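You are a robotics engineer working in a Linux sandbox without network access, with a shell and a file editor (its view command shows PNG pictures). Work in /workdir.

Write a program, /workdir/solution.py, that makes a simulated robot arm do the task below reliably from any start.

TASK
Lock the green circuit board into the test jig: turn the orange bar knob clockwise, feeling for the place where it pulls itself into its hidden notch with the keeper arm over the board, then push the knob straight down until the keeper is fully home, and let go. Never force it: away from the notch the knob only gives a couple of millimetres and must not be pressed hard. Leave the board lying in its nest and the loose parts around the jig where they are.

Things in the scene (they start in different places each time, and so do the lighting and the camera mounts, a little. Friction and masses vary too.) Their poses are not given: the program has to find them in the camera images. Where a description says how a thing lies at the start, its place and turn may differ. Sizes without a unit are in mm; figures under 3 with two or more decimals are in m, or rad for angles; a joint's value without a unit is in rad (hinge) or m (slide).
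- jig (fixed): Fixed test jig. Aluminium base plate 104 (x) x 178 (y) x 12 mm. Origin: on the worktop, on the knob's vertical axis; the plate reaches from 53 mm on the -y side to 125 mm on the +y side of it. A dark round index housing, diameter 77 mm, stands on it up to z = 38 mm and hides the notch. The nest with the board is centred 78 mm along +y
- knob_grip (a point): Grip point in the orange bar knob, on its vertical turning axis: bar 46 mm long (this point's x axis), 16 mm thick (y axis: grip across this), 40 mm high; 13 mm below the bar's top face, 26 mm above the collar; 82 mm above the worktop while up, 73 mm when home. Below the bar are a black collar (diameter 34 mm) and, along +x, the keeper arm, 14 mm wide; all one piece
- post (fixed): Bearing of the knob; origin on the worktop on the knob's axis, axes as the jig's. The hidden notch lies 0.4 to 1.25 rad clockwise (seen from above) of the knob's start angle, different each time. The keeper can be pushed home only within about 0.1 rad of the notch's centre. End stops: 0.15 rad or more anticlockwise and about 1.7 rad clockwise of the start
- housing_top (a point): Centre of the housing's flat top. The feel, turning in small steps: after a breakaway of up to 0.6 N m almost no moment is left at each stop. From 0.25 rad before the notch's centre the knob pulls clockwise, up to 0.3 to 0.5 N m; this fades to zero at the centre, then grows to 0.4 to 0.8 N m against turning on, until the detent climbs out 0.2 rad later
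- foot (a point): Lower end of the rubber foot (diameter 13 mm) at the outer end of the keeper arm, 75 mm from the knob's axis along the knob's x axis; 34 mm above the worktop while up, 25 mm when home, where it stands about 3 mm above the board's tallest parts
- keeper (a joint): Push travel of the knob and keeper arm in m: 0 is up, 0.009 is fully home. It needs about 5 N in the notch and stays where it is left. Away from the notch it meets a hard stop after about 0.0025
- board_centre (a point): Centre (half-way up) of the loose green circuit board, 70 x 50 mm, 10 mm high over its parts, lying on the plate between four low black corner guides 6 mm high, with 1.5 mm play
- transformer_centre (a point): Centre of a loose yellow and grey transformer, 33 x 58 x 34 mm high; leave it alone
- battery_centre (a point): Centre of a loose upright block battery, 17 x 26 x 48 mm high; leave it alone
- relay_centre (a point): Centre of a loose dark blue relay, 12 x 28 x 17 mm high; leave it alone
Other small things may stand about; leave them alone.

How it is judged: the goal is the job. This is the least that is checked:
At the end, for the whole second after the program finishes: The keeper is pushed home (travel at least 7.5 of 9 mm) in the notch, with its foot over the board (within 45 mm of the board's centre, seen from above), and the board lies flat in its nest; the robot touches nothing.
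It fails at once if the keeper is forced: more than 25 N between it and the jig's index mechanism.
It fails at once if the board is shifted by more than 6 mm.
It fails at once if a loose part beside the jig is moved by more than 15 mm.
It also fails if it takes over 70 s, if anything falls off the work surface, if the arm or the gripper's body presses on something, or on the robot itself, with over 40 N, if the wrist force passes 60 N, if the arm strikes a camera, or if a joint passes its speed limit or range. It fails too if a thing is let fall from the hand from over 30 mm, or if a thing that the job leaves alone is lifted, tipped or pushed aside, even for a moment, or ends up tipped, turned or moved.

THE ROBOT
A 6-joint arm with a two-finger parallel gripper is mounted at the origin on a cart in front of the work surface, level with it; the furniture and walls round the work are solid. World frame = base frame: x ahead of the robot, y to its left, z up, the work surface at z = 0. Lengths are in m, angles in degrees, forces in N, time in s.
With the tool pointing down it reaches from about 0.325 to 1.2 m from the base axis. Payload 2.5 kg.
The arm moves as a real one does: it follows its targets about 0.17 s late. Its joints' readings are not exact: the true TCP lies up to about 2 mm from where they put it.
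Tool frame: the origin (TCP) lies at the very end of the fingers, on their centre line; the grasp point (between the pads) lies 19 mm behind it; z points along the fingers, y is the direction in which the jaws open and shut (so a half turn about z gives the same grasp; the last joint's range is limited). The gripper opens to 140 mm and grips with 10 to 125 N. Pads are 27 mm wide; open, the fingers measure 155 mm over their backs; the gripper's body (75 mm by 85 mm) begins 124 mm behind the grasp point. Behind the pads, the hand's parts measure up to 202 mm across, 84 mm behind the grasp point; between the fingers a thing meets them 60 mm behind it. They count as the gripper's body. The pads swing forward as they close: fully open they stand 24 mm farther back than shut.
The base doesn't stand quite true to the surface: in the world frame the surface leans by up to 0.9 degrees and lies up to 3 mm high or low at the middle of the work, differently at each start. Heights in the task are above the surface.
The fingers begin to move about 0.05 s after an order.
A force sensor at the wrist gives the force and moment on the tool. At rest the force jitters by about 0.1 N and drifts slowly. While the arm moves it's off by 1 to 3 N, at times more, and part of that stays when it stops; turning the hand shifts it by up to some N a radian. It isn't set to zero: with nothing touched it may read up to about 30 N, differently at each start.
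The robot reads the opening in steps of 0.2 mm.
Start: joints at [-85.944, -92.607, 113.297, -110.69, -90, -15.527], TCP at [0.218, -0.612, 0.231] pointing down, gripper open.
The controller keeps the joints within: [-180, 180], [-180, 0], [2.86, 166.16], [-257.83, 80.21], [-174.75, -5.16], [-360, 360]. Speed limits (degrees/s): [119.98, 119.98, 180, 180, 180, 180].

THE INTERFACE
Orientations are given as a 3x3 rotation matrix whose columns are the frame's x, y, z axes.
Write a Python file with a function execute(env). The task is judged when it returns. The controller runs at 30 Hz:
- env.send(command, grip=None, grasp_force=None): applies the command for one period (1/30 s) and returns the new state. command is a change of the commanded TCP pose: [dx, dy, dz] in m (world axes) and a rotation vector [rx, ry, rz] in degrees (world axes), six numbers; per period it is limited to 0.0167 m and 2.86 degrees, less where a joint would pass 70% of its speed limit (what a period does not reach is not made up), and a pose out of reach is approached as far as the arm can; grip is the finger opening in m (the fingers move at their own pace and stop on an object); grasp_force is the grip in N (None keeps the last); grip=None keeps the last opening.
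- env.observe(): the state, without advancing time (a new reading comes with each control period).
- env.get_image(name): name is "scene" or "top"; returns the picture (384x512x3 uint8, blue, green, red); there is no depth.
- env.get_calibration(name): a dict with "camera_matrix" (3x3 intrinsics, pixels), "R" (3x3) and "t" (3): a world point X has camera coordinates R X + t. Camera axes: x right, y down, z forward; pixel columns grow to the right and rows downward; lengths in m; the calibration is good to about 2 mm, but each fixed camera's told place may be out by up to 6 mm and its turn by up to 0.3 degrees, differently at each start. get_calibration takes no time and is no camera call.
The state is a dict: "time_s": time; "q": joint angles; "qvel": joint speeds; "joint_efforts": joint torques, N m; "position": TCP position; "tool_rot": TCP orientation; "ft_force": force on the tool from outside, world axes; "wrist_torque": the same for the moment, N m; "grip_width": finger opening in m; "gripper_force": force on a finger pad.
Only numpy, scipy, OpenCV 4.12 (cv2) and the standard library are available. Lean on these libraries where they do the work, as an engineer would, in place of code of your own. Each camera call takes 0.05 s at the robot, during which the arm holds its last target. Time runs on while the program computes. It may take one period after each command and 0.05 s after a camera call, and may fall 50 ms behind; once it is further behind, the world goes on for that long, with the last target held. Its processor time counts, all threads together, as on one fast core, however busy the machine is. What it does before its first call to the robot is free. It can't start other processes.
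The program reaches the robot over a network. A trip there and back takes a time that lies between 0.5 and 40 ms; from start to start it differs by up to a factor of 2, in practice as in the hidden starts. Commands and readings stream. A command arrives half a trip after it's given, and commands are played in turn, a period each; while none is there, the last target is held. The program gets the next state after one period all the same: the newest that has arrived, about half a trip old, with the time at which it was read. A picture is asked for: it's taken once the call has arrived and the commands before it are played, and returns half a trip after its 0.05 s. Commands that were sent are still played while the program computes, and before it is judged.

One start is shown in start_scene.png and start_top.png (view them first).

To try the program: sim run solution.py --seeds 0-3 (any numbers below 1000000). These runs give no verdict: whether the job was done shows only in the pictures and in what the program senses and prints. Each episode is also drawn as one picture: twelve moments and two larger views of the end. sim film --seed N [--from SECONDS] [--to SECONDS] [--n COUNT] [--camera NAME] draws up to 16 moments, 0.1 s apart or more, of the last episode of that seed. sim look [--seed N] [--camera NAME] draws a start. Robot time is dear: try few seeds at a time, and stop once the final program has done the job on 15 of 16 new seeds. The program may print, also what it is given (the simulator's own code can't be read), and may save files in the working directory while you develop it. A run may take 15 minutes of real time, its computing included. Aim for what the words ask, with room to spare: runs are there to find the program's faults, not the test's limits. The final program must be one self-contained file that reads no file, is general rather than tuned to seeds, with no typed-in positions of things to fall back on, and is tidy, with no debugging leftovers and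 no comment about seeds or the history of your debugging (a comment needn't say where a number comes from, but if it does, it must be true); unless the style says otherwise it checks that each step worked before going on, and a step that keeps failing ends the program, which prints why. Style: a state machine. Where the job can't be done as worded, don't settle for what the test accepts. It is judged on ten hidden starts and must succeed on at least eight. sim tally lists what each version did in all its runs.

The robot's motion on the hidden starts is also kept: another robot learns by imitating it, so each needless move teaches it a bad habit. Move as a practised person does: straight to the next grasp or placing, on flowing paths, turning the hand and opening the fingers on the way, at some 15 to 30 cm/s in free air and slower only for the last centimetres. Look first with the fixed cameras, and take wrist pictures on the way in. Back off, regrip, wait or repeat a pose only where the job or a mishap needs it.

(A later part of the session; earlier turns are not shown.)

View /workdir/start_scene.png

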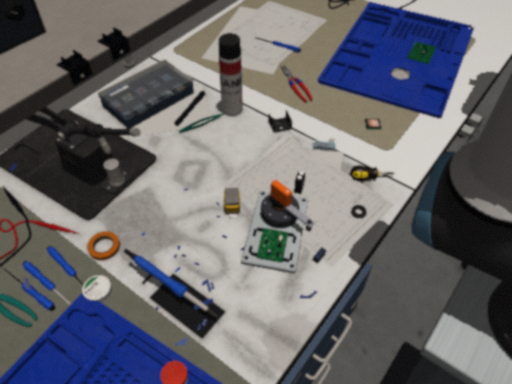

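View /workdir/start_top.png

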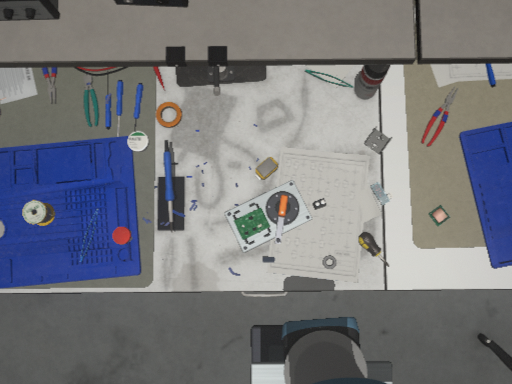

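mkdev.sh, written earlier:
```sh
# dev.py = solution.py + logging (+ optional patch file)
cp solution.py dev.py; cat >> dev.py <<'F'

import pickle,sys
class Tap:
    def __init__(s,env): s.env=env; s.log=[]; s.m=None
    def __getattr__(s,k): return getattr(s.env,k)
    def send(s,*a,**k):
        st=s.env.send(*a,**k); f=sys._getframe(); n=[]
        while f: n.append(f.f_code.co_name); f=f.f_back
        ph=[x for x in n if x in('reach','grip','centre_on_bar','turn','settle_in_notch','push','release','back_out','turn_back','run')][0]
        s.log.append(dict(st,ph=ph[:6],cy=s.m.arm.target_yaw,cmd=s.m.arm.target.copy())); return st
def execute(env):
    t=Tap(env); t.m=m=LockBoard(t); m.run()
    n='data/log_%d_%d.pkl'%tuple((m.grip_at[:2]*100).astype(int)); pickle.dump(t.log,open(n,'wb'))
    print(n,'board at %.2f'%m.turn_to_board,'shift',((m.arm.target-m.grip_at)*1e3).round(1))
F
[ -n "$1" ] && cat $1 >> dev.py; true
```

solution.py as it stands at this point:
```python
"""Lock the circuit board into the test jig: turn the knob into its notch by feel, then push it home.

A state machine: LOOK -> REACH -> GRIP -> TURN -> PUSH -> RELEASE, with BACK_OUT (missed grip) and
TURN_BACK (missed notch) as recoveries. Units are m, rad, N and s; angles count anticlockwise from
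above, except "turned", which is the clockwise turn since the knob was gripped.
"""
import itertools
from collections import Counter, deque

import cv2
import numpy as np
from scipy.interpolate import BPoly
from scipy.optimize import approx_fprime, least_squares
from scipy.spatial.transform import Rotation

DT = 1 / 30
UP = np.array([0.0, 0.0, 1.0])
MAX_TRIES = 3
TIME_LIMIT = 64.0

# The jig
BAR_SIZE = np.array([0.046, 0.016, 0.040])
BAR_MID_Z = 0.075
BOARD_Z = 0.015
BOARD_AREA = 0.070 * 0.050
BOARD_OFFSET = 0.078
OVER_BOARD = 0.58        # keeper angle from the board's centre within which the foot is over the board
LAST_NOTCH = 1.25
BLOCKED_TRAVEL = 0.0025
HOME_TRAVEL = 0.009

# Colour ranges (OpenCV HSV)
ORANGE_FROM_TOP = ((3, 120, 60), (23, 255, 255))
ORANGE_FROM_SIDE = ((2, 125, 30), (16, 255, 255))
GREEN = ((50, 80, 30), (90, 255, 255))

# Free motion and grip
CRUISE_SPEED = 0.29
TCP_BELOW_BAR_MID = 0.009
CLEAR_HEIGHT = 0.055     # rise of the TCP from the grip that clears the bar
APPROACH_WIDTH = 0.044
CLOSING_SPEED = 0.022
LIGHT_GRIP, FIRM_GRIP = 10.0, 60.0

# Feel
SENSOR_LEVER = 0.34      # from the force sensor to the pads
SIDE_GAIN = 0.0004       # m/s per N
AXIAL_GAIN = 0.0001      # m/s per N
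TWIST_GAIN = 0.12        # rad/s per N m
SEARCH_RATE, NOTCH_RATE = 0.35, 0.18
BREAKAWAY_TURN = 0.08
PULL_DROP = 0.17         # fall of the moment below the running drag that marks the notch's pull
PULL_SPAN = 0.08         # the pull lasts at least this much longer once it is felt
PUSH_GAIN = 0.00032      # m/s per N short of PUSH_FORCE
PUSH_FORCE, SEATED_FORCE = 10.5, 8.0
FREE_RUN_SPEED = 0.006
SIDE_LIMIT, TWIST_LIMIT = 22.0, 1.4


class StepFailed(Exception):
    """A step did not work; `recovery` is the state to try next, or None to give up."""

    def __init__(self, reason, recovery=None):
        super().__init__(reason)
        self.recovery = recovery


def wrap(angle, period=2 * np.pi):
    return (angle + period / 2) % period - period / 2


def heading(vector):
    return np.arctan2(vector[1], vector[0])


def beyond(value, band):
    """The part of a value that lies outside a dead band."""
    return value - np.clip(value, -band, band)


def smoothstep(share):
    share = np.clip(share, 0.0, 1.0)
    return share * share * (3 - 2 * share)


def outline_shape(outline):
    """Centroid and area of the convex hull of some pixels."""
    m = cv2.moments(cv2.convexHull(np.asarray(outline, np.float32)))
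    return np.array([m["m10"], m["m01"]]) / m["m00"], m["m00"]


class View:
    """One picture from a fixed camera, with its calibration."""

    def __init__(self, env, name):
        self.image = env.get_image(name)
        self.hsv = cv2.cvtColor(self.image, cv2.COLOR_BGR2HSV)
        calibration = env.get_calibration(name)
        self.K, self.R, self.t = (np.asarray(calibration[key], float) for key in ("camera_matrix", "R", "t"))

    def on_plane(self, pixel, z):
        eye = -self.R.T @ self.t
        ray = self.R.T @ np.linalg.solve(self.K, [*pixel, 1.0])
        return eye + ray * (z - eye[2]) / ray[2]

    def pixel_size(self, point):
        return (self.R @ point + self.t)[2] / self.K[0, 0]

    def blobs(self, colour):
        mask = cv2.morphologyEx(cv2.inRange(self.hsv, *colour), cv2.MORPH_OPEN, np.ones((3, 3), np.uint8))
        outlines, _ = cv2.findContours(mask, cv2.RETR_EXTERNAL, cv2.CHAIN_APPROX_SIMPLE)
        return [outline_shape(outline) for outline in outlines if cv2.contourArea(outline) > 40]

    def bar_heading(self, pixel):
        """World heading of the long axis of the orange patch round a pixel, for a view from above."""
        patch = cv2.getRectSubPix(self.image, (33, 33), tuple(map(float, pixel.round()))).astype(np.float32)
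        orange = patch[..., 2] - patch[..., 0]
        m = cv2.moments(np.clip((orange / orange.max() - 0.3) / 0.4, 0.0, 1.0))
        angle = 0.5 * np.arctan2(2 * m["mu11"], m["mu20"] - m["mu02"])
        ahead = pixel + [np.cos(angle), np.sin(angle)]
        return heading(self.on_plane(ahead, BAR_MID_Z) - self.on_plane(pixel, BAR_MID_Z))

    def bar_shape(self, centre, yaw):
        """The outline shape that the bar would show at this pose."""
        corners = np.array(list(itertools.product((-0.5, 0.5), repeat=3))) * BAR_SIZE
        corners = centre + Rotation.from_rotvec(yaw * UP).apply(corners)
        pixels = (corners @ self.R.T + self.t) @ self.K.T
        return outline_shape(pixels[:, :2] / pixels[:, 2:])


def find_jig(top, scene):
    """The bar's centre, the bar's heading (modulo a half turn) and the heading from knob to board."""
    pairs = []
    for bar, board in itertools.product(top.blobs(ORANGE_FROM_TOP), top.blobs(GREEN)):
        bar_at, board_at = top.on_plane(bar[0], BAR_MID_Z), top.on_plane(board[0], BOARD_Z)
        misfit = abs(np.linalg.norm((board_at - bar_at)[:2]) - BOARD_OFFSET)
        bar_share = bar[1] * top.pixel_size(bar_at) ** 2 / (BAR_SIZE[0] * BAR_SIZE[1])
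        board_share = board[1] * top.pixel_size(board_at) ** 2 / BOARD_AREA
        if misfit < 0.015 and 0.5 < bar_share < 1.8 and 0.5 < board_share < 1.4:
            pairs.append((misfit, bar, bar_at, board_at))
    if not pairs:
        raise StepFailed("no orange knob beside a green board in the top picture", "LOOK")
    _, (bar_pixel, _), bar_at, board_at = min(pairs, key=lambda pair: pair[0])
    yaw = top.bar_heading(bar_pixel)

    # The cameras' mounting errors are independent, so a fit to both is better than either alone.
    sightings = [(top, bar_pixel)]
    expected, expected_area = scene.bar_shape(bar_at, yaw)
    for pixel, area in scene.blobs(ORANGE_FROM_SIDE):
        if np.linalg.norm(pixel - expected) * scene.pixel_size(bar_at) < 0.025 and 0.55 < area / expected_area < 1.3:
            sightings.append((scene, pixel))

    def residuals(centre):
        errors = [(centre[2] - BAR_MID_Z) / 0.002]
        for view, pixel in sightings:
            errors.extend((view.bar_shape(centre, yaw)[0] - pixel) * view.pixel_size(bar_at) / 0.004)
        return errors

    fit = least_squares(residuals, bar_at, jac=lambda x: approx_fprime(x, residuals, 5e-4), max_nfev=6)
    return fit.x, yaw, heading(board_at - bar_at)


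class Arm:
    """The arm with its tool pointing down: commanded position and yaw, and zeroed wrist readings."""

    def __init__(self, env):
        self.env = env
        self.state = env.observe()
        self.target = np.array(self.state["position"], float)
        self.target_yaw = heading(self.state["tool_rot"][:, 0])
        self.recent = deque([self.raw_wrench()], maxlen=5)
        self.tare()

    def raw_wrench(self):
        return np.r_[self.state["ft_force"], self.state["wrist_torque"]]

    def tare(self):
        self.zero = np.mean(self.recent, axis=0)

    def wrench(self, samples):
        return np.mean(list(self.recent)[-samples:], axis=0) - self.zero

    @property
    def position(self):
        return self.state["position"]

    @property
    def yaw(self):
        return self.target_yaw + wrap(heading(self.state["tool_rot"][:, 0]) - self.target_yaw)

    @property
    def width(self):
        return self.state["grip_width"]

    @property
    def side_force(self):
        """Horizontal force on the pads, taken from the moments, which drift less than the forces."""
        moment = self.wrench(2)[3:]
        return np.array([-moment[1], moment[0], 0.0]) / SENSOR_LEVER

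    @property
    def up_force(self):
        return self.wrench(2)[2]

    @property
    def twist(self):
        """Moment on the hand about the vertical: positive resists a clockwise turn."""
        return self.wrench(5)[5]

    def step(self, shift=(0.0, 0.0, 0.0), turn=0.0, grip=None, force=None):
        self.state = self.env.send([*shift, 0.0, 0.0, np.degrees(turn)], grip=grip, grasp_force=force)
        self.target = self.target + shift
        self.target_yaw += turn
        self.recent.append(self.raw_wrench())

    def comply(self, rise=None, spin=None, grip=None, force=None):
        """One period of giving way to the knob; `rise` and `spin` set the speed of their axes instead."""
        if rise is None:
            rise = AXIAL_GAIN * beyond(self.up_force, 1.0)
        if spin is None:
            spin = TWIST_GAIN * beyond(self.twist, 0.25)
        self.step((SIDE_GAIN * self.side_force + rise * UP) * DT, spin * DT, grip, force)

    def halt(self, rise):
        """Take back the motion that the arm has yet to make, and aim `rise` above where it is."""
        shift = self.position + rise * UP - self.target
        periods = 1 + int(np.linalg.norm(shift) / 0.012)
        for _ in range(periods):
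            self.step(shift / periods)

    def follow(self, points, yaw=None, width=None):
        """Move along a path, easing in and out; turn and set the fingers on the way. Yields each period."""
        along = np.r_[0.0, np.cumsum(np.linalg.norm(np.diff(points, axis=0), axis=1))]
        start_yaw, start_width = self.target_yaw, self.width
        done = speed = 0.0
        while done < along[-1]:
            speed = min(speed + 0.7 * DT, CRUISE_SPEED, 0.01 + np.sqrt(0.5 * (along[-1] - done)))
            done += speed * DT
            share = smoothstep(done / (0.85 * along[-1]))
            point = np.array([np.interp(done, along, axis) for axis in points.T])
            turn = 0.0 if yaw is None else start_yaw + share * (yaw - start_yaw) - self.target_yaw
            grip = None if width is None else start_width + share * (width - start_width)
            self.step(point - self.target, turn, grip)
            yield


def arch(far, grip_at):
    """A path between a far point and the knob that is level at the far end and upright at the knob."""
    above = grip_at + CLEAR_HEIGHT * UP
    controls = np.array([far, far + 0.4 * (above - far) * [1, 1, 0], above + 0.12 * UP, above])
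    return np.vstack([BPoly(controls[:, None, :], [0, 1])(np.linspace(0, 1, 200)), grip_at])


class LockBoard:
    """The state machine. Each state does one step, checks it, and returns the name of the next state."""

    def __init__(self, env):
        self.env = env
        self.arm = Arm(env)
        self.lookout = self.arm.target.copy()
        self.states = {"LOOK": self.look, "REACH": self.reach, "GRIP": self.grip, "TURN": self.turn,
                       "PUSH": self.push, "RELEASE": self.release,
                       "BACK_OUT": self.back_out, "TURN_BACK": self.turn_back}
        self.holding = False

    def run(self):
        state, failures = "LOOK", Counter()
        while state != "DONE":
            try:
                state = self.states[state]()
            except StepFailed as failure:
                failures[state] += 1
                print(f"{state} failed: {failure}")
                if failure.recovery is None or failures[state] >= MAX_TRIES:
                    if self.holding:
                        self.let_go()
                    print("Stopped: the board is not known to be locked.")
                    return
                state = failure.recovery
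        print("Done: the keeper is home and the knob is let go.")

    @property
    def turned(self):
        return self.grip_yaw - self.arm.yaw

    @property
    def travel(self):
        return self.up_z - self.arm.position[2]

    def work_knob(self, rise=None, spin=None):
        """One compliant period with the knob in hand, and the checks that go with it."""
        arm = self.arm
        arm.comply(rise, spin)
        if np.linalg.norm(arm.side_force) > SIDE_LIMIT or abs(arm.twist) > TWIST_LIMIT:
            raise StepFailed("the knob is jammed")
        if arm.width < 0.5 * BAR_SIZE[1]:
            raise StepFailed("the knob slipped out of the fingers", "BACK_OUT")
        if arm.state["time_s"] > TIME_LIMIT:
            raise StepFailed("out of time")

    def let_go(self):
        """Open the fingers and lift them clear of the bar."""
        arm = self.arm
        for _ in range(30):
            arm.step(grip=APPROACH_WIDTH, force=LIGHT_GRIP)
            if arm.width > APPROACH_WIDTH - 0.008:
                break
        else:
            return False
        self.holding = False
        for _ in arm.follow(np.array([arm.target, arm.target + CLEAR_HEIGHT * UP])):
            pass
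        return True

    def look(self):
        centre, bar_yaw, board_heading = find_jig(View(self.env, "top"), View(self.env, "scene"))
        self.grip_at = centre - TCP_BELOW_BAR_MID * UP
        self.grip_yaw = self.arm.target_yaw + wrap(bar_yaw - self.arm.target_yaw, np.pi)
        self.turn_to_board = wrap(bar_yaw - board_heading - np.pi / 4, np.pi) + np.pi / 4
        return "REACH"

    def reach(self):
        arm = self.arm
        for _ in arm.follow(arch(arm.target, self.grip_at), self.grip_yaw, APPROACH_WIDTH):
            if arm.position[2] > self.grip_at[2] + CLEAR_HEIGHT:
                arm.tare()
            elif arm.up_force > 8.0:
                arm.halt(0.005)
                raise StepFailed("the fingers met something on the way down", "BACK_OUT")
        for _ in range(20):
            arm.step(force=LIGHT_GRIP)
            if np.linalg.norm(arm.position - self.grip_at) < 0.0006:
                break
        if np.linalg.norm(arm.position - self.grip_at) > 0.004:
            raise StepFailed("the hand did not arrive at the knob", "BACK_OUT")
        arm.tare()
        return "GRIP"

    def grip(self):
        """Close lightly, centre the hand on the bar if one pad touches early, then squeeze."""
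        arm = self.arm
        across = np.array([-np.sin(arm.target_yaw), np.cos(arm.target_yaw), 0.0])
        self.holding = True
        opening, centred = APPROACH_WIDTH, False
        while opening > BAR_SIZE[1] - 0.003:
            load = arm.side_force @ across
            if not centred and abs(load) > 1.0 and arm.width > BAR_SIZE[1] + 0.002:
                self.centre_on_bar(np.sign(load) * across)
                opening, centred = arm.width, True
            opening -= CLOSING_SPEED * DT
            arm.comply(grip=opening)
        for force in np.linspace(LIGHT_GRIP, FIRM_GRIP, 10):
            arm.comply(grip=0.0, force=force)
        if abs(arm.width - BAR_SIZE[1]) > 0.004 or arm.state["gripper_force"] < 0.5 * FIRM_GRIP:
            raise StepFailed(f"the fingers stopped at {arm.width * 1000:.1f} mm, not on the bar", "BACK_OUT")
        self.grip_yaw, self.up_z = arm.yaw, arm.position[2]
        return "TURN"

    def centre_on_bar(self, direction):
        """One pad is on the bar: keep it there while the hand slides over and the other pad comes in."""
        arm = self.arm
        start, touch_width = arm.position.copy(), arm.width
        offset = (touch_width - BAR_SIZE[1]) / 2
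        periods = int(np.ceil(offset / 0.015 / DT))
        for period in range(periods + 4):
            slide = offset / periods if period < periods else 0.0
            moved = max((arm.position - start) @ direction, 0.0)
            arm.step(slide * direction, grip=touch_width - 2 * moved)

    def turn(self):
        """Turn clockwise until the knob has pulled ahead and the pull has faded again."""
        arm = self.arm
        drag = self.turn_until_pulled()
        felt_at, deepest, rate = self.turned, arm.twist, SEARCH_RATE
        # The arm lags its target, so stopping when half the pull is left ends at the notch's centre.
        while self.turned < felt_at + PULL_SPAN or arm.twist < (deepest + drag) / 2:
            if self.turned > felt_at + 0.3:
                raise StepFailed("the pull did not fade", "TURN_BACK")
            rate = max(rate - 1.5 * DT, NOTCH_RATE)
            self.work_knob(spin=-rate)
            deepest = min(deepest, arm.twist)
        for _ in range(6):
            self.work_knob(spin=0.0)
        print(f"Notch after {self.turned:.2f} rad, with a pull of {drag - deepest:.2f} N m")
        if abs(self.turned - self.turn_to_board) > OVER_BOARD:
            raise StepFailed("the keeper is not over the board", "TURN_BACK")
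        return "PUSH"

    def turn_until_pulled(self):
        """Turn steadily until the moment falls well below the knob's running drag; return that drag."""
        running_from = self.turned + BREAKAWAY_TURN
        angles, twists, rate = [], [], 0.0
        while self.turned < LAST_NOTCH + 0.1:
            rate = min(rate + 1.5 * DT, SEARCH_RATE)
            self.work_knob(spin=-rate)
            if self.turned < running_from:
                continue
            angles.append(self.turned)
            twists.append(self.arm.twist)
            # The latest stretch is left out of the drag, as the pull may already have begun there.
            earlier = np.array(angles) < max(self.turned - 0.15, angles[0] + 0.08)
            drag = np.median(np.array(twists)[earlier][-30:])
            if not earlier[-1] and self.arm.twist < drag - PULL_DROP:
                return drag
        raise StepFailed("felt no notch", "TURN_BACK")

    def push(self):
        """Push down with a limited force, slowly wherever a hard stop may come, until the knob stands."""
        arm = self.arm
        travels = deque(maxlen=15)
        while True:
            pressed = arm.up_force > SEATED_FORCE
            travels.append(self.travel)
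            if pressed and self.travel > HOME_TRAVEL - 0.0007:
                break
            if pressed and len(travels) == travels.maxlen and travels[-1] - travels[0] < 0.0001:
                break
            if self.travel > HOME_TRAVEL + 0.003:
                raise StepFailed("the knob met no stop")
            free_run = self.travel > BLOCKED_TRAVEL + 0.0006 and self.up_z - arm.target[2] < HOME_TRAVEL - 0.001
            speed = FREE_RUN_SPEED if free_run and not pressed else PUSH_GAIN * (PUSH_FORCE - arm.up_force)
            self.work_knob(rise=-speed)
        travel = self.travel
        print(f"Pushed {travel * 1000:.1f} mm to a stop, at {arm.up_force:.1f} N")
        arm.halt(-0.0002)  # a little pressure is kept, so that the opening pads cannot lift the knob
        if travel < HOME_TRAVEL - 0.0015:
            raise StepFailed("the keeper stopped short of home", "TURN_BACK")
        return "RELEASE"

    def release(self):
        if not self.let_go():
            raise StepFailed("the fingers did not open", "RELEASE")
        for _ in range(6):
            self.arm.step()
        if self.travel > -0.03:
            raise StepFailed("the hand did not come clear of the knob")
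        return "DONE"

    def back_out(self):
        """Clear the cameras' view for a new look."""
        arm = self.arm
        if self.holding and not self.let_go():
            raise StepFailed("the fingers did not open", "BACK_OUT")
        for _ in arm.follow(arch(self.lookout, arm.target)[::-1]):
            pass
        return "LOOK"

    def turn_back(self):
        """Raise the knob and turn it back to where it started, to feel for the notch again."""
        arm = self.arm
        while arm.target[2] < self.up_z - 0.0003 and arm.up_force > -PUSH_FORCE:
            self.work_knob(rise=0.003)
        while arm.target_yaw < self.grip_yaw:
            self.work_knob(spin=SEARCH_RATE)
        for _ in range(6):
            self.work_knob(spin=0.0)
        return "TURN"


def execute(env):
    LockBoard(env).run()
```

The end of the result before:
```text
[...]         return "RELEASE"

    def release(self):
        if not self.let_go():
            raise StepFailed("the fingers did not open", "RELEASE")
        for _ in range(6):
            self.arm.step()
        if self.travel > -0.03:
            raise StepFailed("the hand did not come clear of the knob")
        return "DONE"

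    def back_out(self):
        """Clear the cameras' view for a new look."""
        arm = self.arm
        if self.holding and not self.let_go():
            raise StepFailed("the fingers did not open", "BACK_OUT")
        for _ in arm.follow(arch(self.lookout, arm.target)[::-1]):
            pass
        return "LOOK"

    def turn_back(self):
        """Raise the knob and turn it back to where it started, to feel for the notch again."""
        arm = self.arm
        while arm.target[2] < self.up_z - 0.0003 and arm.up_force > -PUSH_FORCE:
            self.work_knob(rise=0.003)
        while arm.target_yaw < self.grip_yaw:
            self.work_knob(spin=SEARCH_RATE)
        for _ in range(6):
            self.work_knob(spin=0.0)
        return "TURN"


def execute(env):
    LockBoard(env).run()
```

```bash
cd /workdir; rm data/log*; sh mkdev.sh; sim run dev.py --seeds 100-101; python3 plot.py data/log*
```

View /workdir/pics/p.png

View /workdir/pics/film_31_101.png

```text
seed 100: ran (15.12 s)
  peaks (forces smoothed over 0.04 s; joint_speed as a share of its limit): {'wrist_N': 11.83, 'joint_speed': 0.31}
  printed:
    Notch after 0.91 rad, with a pull of 0.64 N m
    Pushed 9.0 mm to a stop, at 8.2 N
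    Done: the keeper is home and the knob is let go.
    data/log_54_8.pkl board at 0.81 shift [-4.2  0.9 45.9]
seed 101: ran (15.01 s)
  peaks (forces smoothed over 0.04 s; joint_speed as a share of its limit): {'wrist_N': 13.22, 'joint_speed': 0.33}
  printed:
    Notch after 0.97 rad, with a pull of 0.20 N m
    Pushed 8.8 mm to a stop, at 8.4 N
    Done: the keeper is home and the knob is let go.
    data/log_51_9.pkl board at 0.85 shift [-0.9 -1.9 46.1]
seed 100 drawn, picture: /workdir/pics/film_33_100.png
seed 101 drawn, picture: /workdir/pics/film_33_101.png
2 run
```

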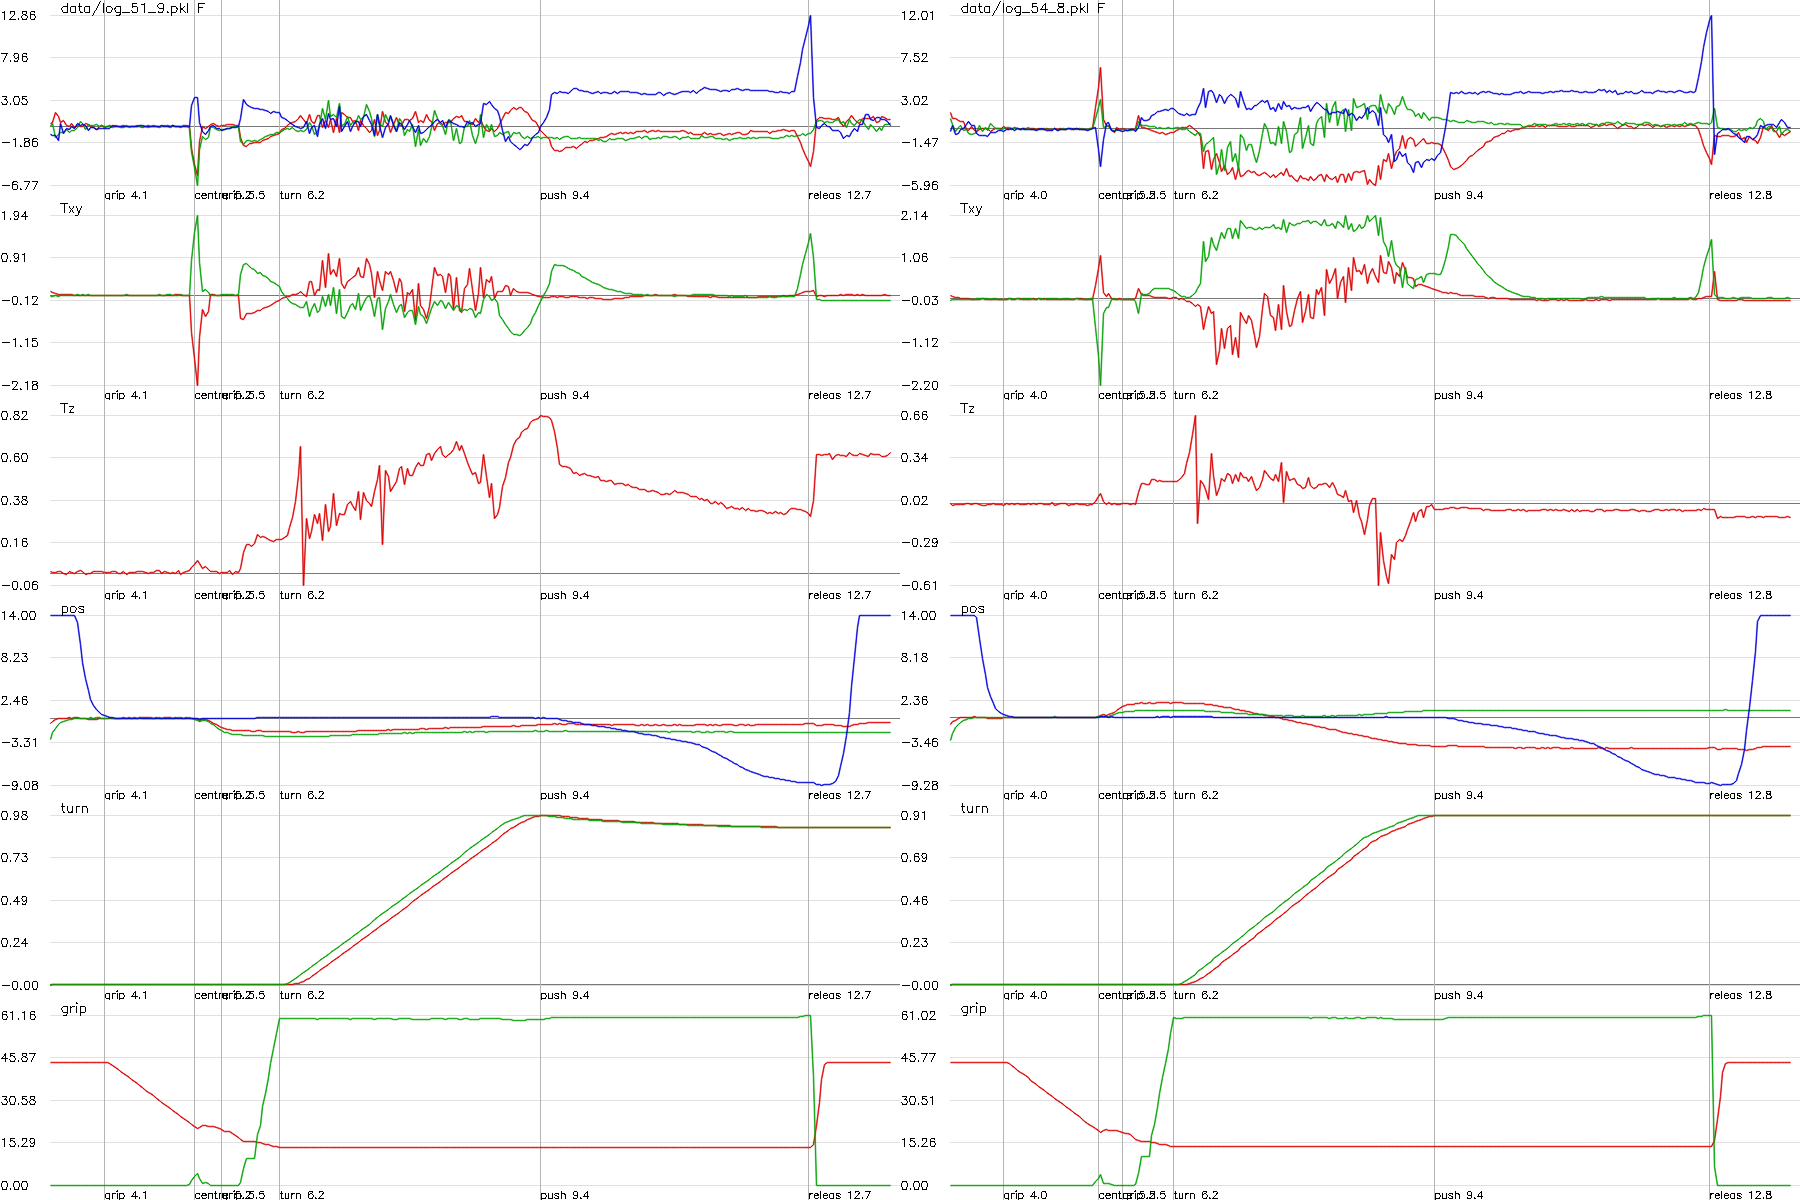

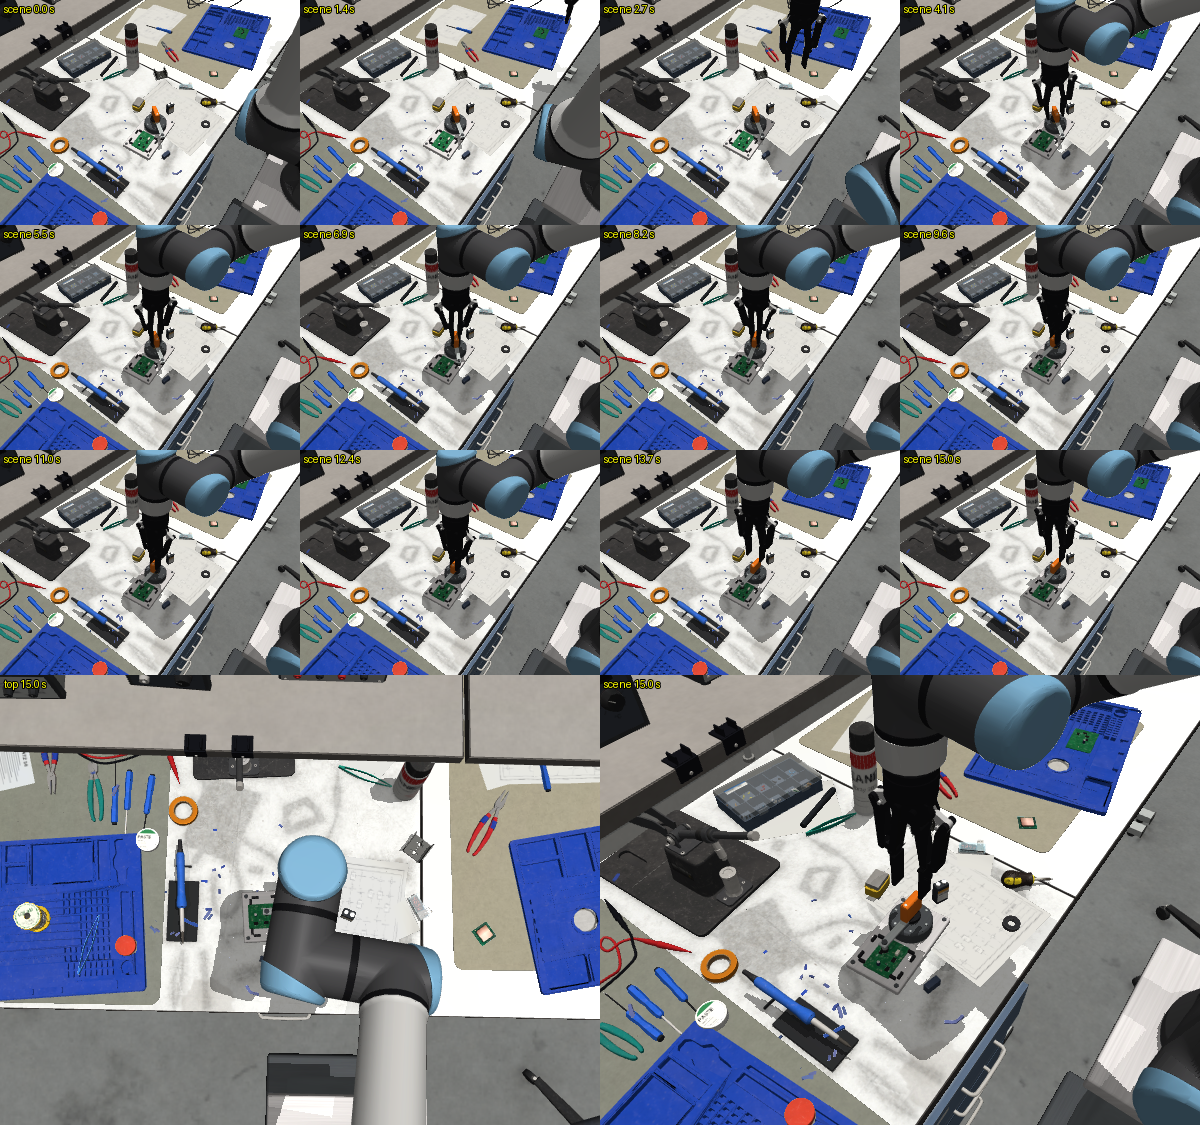

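```bash
cd /workdir; cat > t3.py <<'E'
import pickle,numpy as np,glob
np.set_printoptions(precision=2,suppress=True,linewidth=220)
for f in sorted(glob.glob('data/log*')):
    L=pickle.load(open(f,'rb')); A=lambda k:np.array([l[k] for l in L]); ph=A('ph'); R=A('tool_rot'); yaw=np.unwrap(np.arctan2(R[:,1,0],R[:,0,0]))
    T=A('wrist_torque'); q=np.radians(A('q')); idx=list(np.where(ph=='reach')[0][::10])+[len(L)-3]
    print(f); print('yaw',yaw[idx]); print('q6 ',q[idx,5]); print('q1 ',q[idx,0]); print('Tz ',np.array([T[max(i-1,0):i+2,2].mean() for i in idx]))
E
python3 t3.py
```

```text
data/log_51_9.pkl
yaw [-1.23 -1.23 -1.2  -1.13 -1.03 -0.92 -0.81 -0.71 -0.65 -0.64 -0.64 -0.64 -1.54]
q6  [-0.27 -0.26 -0.22 -0.19 -0.16 -0.1  -0.01  0.12  0.28  0.44  0.49  0.49  1.39]
q1  [-1.5  -1.49 -1.43 -1.33 -1.19 -1.02 -0.82 -0.59 -0.37 -0.2  -0.15 -0.15 -0.16]
Tz  [ 0.41  0.41  0.38  0.34  0.28  0.19  0.1   0.03 -0.01 -0.02 -0.02 -0.03  0.58]
data/log_54_8.pkl
yaw [-1.23 -1.23 -1.22 -1.21 -1.2  -1.18 -1.16 -1.15 -1.14 -1.14 -1.14 -1.14 -2.05]
q6  [-0.27 -0.26 -0.19 -0.1   0.03  0.18  0.37  0.57  0.77  0.93  0.98  0.98  1.89]
q1  [-1.5  -1.49 -1.42 -1.31 -1.17 -1.   -0.8  -0.58 -0.37 -0.2  -0.16 -0.16 -0.16]
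Tz  [ 0.06  0.07  0.07  0.07  0.07  0.07  0.07  0.07  0.07  0.07  0.07  0.07 -0.02]
```

```bash
cd /workdir; python3 - <<'E'
s=open('solution.py').read()
def rep(a,b):
    global s
    assert s.count(a)==1,a
    s=s.replace(a,b)
def block(a,b,new):
    global s
    i=s.index(a); j=s.index(b,i); s=s[:i]+new+s[j:]
rep("SEARCH_RATE, NOTCH_RATE =","""DRIFT_PRIOR = 0.5        # N m per rad: likely size of the twist reading's drift as the hand turns
FREE_NOISE, DRAG_NOISE = 0.03, 0.08
SEARCH_RATE, NOTCH_RATE =""")
rep("class Arm:",'''class Drift:
    """Slope of the twist reading against the hand's yaw, fitted over stretches of constant true moment."""

    def __init__(self):
        self.stretches = {}
        self.slope = 0.0

    def fit(self, name, yaws, readings, noise):
        """Add or replace a stretch; all stretches share the slope and each has its own level."""
        spread = yaws - np.mean(yaws)
        self.stretches[name] = np.array([spread @ readings, spread @ spread]) / noise ** 2
        covariance, variance = sum(self.stretches.values())
        self.slope = covariance / (variance + DRIFT_PRIOR ** -2)


class Arm:''')
rep("maxlen=5)\n","maxlen=5)\n        self.drift = Drift()\n")
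rep("        self.zero = np.mean(self.recent, axis=0)\n","        self.zero, self.zero_yaw = np.mean(self.recent, axis=0), self.yaw\n")
rep("        return self.wrench(5)[5]\n","""        return self.true_twist(self.yaw, np.mean(self.recent, axis=0)[5])

    def twist_sample(self):
        return self.yaw, self.state["wrist_torque"][2]

    def true_twist(self, yaw, reading):
        return reading - self.zero[5] - self.drift.slope * (yaw - self.zero_yaw)
""")
rep("""        for _ in arm.follow(arch(arm.target, self.grip_at), self.grip_yaw, APPROACH_WIDTH):
""","""        samples = []
        for _ in arm.follow(arch(arm.target, self.grip_at), self.grip_yaw, APPROACH_WIDTH):
            samples.append(arm.twist_sample())
""")
rep("""        arm.tare()
        return "GRIP\"""","""        arm.drift.fit(("reach", len(arm.drift.stretches)), *np.transpose(samples), FREE_NOISE)
        arm.tare()
        return "GRIP\"""")
block("        running_from = self.turned","                return drag",'''        arm = self.arm
        running_from = self.turned + BREAKAWAY_TURN
        samples, rate = [], 0.0
        while self.turned < LAST_NOTCH + 0.1:
            rate = min(rate + 1.5 * DT, SEARCH_RATE)
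            self.work_knob(spin=-rate)
            if self.turned < running_from:
                continue
            samples.append(arm.twist_sample())
            yaws, readings = np.transpose(samples)
            # The latest stretch is left out of the drag, as the pull may already have begun there.
            earlier = yaws > min(yaws[-1] + 0.15, yaws[0] - 0.08)
            arm.drift.fit("drag", yaws[earlier], readings[earlier], DRAG_NOISE)
            drag = np.median(arm.true_twist(yaws, readings)[earlier][-30:])
            if not earlier[-1] and arm.twist < drag - PULL_DROP:
''')
rep("self.work_knob(rise=-speed)","self.work_knob(rise=-speed, spin=0.0)")
rep("self.work_knob(rise=0.003)","self.work_knob(rise=0.003, spin=0.0)")
rep('("reach", len(arm.drift.stretches))','"reach"')
open('solution.py','w').write(s)
E
sed -i "s/'shift',/'slope %.2f'%m.arm.drift.slope,'shift',/" mkdev.sh
rm data/log*; sh mkdev.sh; sim run dev.py --seeds 101
for k in 0.9 -0.9; do cat > fault.py <<E
def add(st):
    st=dict(st); st['wrist_torque']=st['wrist_torque']+[0,0,$k*wrap(heading(st['tool_rot'][:,0])+1.23)]; return st
_e=execute
class W:
    def __init__(s,e): s.e=e
    def __getattr__(s,k): return getattr(s.e,k)
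    def send(s,*a,**k): return add(s.e.send(*a,**k))
def execute(env): _e(W(env))
E
sh mkdev.sh fault.py; sim run dev.py --seeds 100; done
```

```text
seed 101: ran (15.07 s)
  peaks (forces smoothed over 0.04 s; joint_speed as a share of its limit): {'wrist_N': 13.74, 'joint_speed': 0.33}
  printed:
    Notch after 0.94 rad, with a pull of 0.56 N m
    Pushed 8.8 mm to a stop, at 8.9 N
    Done: the keeper is home and the knob is let go.
    data/log_51_9.pkl board at 0.85 slope -0.73 shift [-0.8 -1.9 46. ]
seed 101 drawn, picture: /workdir/pics/film_34_101.png
1 run
seed 100: ran (15.15 s)
  peaks (forces smoothed over 0.04 s; joint_speed as a share of its limit): {'wrist_N': 11.91, 'joint_speed': 0.31}
  printed:
    Notch after 0.93 rad, with a pull of 0.44 N m
    Pushed 9.1 mm to a stop, at 8.3 N
    Done: the keeper is home and the knob is let go.
    data/log_54_8.pkl board at 0.81 slope 0.97 shift [-4.3  1.  45.8]
seed 100 drawn, picture: /workdir/pics/film_35_100.png
1 run
seed 100: ran (15.12 s)
  peaks (forces smoothed over 0.04 s; joint_speed as a share of its limit): {'wrist_N': 11.83, 'joint_speed': 0.31}
  printed:
    Notch after 0.91 rad, with a pull of 0.61 N m
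    Pushed 9.0 mm to a stop, at 8.2 N
    Done: the keeper is home and the knob is let go.
    data/log_54_8.pkl board at 0.81 slope -0.80 shift [-4.2  0.9 45.9]
seed 100 drawn, picture: /workdir/pics/film_36_100.png
1 run
```

```bash
cd /workdir; sim run solution.py --seeds 200-207 | grep -v drawn
```

```text
seed 200: ran (14.23 s)
  peaks (forces smoothed over 0.04 s; joint_speed as a share of its limit): {'wrist_N': 12.51, 'joint_speed': 0.31}
  printed:
    Notch after 0.64 rad, with a pull of 0.38 N m
    Pushed 9.1 mm to a stop, at 9.3 N
    Done: the keeper is home and the knob is let go.
seed 201: ran (14.91 s)
  peaks (forces smoothed over 0.04 s; joint_speed as a share of its limit): {'wrist_N': 11.33, 'joint_speed': 0.28}
  printed:
    Notch after 0.89 rad, with a pull of 0.49 N m
    Pushed 9.0 mm to a stop, at 8.1 N
    Done: the keeper is home and the knob is let go.
seed 202: ran (15.05 s)
  peaks (forces smoothed over 0.04 s; joint_speed as a share of its limit): {'wrist_N': 11.95, 'joint_speed': 0.31}
  printed:
    Notch after 0.93 rad, with a pull of 0.45 N m
    Pushed 9.0 mm to a stop, at 9.0 N
    Done: the keeper is home and the knob is let go.
seed 203: ran (14.82 s)
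  peaks (forces smoothed over 0.04 s; joint_speed as a share of its limit): {'wrist_N': 12.57, 'joint_speed': 0.31}
  printed:
    Notch after 0.82 rad, with a pull of 0.45 N m
    Pushed 8.9 mm to a stop, at 9.3 N
    Done: the keeper is home and the knob is let go.
seed 204: ran (15.41 s)
  peaks (forces smoothed over 0.04 s; joint_speed as a share of its limit): {'wrist_N': 12.14, 'joint_speed': 0.31}
  printed:
    Notch after 1.02 rad, with a pull of 0.53 N m
    Pushed 9.1 mm to a stop, at 9.1 N
    Done: the keeper is home and the knob is let go.
seed 205: ran (15.32 s)
  peaks (forces smoothed over 0.04 s; joint_speed as a share of its limit): {'wrist_N': 11.58, 'joint_speed': 0.31}
  printed:
    Notch after 1.10 rad, with a pull of 0.38 N m
    Pushed 9.1 mm to a stop, at 8.2 N
    Done: the keeper is home and the knob is let go.
seed 206: ran (15.57 s)
  peaks (forces smoothed over 0.04 s; joint_speed as a share of its limit): {'wrist_N': 12.61, 'joint_speed': 0.32}
  printed:
    Notch after 0.99 rad, with a pull of 0.54 N m
    Pushed 9.1 mm to a stop, at 9.0 N
    Done: the keeper is home and the knob is let go.
seed 207: ran (14.54 s)
  peaks (forces smoothed over 0.04 s; joint_speed as a share of its limit): {'wrist_N': 11.81, 'joint_speed': 0.3}
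  printed:
    Notch after 0.78 rad, with a pull of 0.42 N m
    Pushed 9.0 mm to a stop, at 8.8 N
    Done: the keeper is home and the knob is let go.
8 run
```

```bash
cd /workdir; sim run solution.py --seeds 208-215 | grep -v drawn; sim tally; python3 - <<'E'
import cv2,glob,numpy as np
T=[]
for s in range(200,216):
    im=cv2.imread(sorted(glob.glob(f'pics/film_*_{s}.png'))[-1])
    a=cv2.resize(im[70:195,95:215],(220,230),interpolation=cv2.INTER_CUBIC); b=cv2.resize(im[675+140:675+390,600+190:600+430],(220,230))
    T.append(np.hstack([a,b]))
cv2.imwrite('pics/ends.png',np.vstack([np.hstack(T[i:i+4]) for i in range(0,16,4)]))
E
```

View /workdir/pics/ends.png

```text
seed 208: ran (14.87 s)
  peaks (forces smoothed over 0.04 s; joint_speed as a share of its limit): {'wrist_N': 12.71, 'joint_speed': 0.37}
  printed:
    Notch after 0.95 rad, with a pull of 0.47 N m
    Pushed 9.1 mm to a stop, at 8.3 N
    Done: the keeper is home and the knob is let go.
seed 209: ran (15.01 s)
  peaks (forces smoothed over 0.04 s; joint_speed as a share of its limit): {'wrist_N': 11.45, 'joint_speed': 0.31}
  printed:
    Notch after 0.89 rad, with a pull of 0.49 N m
    Pushed 9.1 mm to a stop, at 8.6 N
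    Done: the keeper is home and the knob is let go.
seed 210: ran (15.61 s)
  peaks (forces smoothed over 0.04 s; joint_speed as a share of its limit): {'wrist_N': 13.07, 'joint_speed': 0.35}
  printed:
    Notch after 1.09 rad, with a pull of 0.48 N m
    Pushed 9.1 mm to a stop, at 9.3 N
    Done: the keeper is home and the knob is let go.
seed 211: ran (14.21 s)
  peaks (forces smoothed over 0.04 s; joint_speed as a share of its limit): {'wrist_N': 12.74, 'joint_speed': 0.38}
  printed:
    Notch after 0.57 rad, with a pull of 0.49 N m
    Pushed 9.1 mm to a stop, at 8.2 N
    Done: the keeper is home and the knob is let go.
seed 212: ran (14.21 s)
  peaks (forces smoothed over 0.04 s; joint_speed as a share of its limit): {'wrist_N': 12.53, 'joint_speed': 0.29}
  printed:
    Notch after 0.65 rad, with a pull of 0.42 N m
    Pushed 9.1 mm to a stop, at 8.9 N
    Done: the keeper is home and the knob is let go.
seed 213: ran (13.97 s)
  peaks (forces smoothed over 0.04 s; joint_speed as a share of its limit): {'wrist_N': 12.05, 'joint_speed': 0.31}
  printed:
    Notch after 0.53 rad, with a pull of 0.49 N m
    Pushed 9.1 mm to a stop, at 9.0 N
    Done: the keeper is home and the knob is let go.
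seed 214: ran (13.98 s)
  peaks (forces smoothed over 0.04 s; joint_speed as a share of its limit): {'wrist_N': 11.6, 'joint_speed': 0.29}
  printed:
    Notch after 0.53 rad, with a pull of 0.46 N m
    Pushed 9.1 mm to a stop, at 8.4 N
    Done: the keeper is home and the knob is let go.
seed 215: ran (13.99 s)
  peaks (forces smoothed over 0.04 s; joint_speed as a share of its limit): {'wrist_N': 12.46, 'joint_speed': 0.3}
  printed:
    Notch after 0.57 rad, with a pull of 0.43 N m
    Pushed 9.0 mm to a stop, at 9.2 N
    Done: the keeper is home and the knob is let go.
8 run
versions 1-2: 14 runs
version 3, exp.py: 2 runs, on seeds 0-1; peak wrist force 20 N, highest fall 0 mm, largest shift of a thing to be left alone 0 mm
version 4, dev.py: 2 runs, on seeds 1-2; peak wrist force 19 N, highest fall 0 mm, largest shift of a thing to be left alone 0 mm
version 5, dev.py: 1 runs, on seeds 3; peak wrist force 12 N, highest fall 0 mm, largest shift of a thing to be left alone 0 mm
version 6, dev.py: 1 runs, on seeds 4; peak wrist force 11 N, highest fall 0 mm, largest shift of a thing to be left alone 0 mm
version 7, dev.py: 2 runs, on seeds 3,7; peak wrist force 13 N, highest fall 0 mm, largest shift of a thing to be left alone 0 mm
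version 8, dev.py: 1 runs, on seeds 5; peak wrist force 12 N, highest fall 0 mm, largest shift of a thing to be left alone 0 mm
version 9, solution.py: 8 runs, on seeds 100-107; peak wrist force 14 N, highest fall 0 mm, largest shift of a thing to be left alone 0 mm
version 10, dev.py: 2 runs, on seeds 100-101; peak wrist force 13 N, highest fall 0 mm, largest shift of a thing to be left alone 0 mm
version 11, dev.py: 1 runs, on seeds 101; peak wrist force 14 N, highest fall 0 mm, largest shift of a thing to be left alone 0 mm
version 12, dev.py: 1 runs, on seeds 100; peak wrist force 12 N, highest fall 0 mm, largest shift of a thing to be left alone 0 mm
version 13, dev.py: 1 runs, on seeds 100; peak wrist force 12 N, highest fall 0 mm, largest shift of a thing to be left alone 0 mm
version 14, solution.py as it stands: 16 runs, on seeds 200-215; peak wrist force 13 N, highest fall 0 mm, largest shift of a thing to be left alone 0 mm
```

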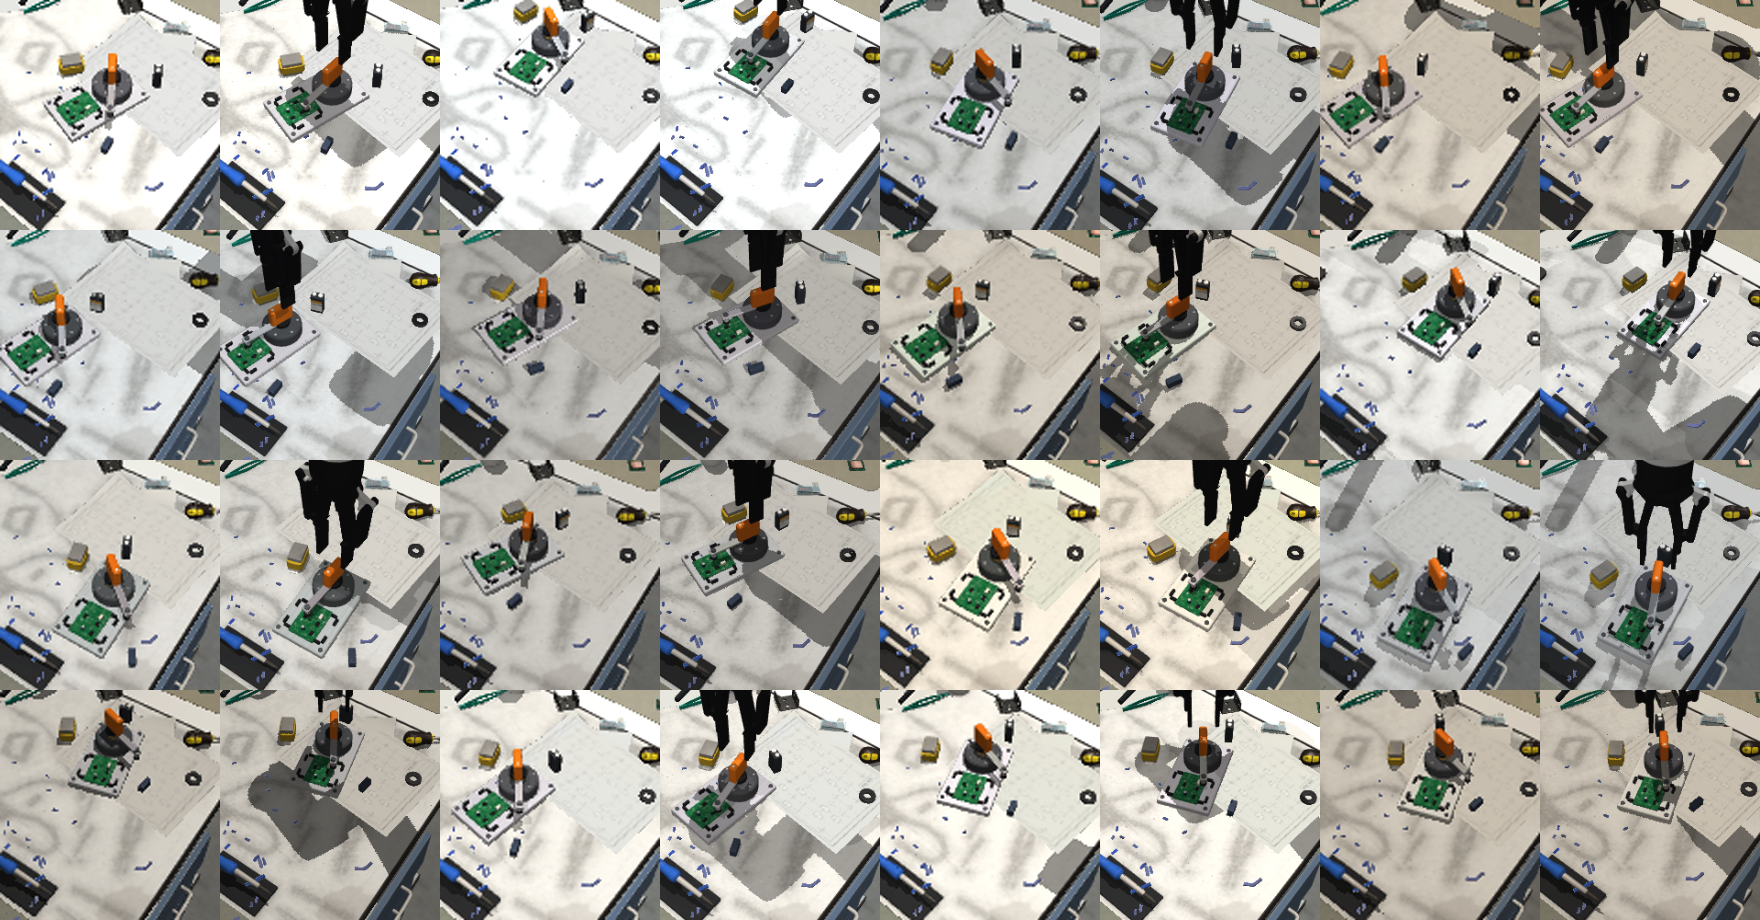

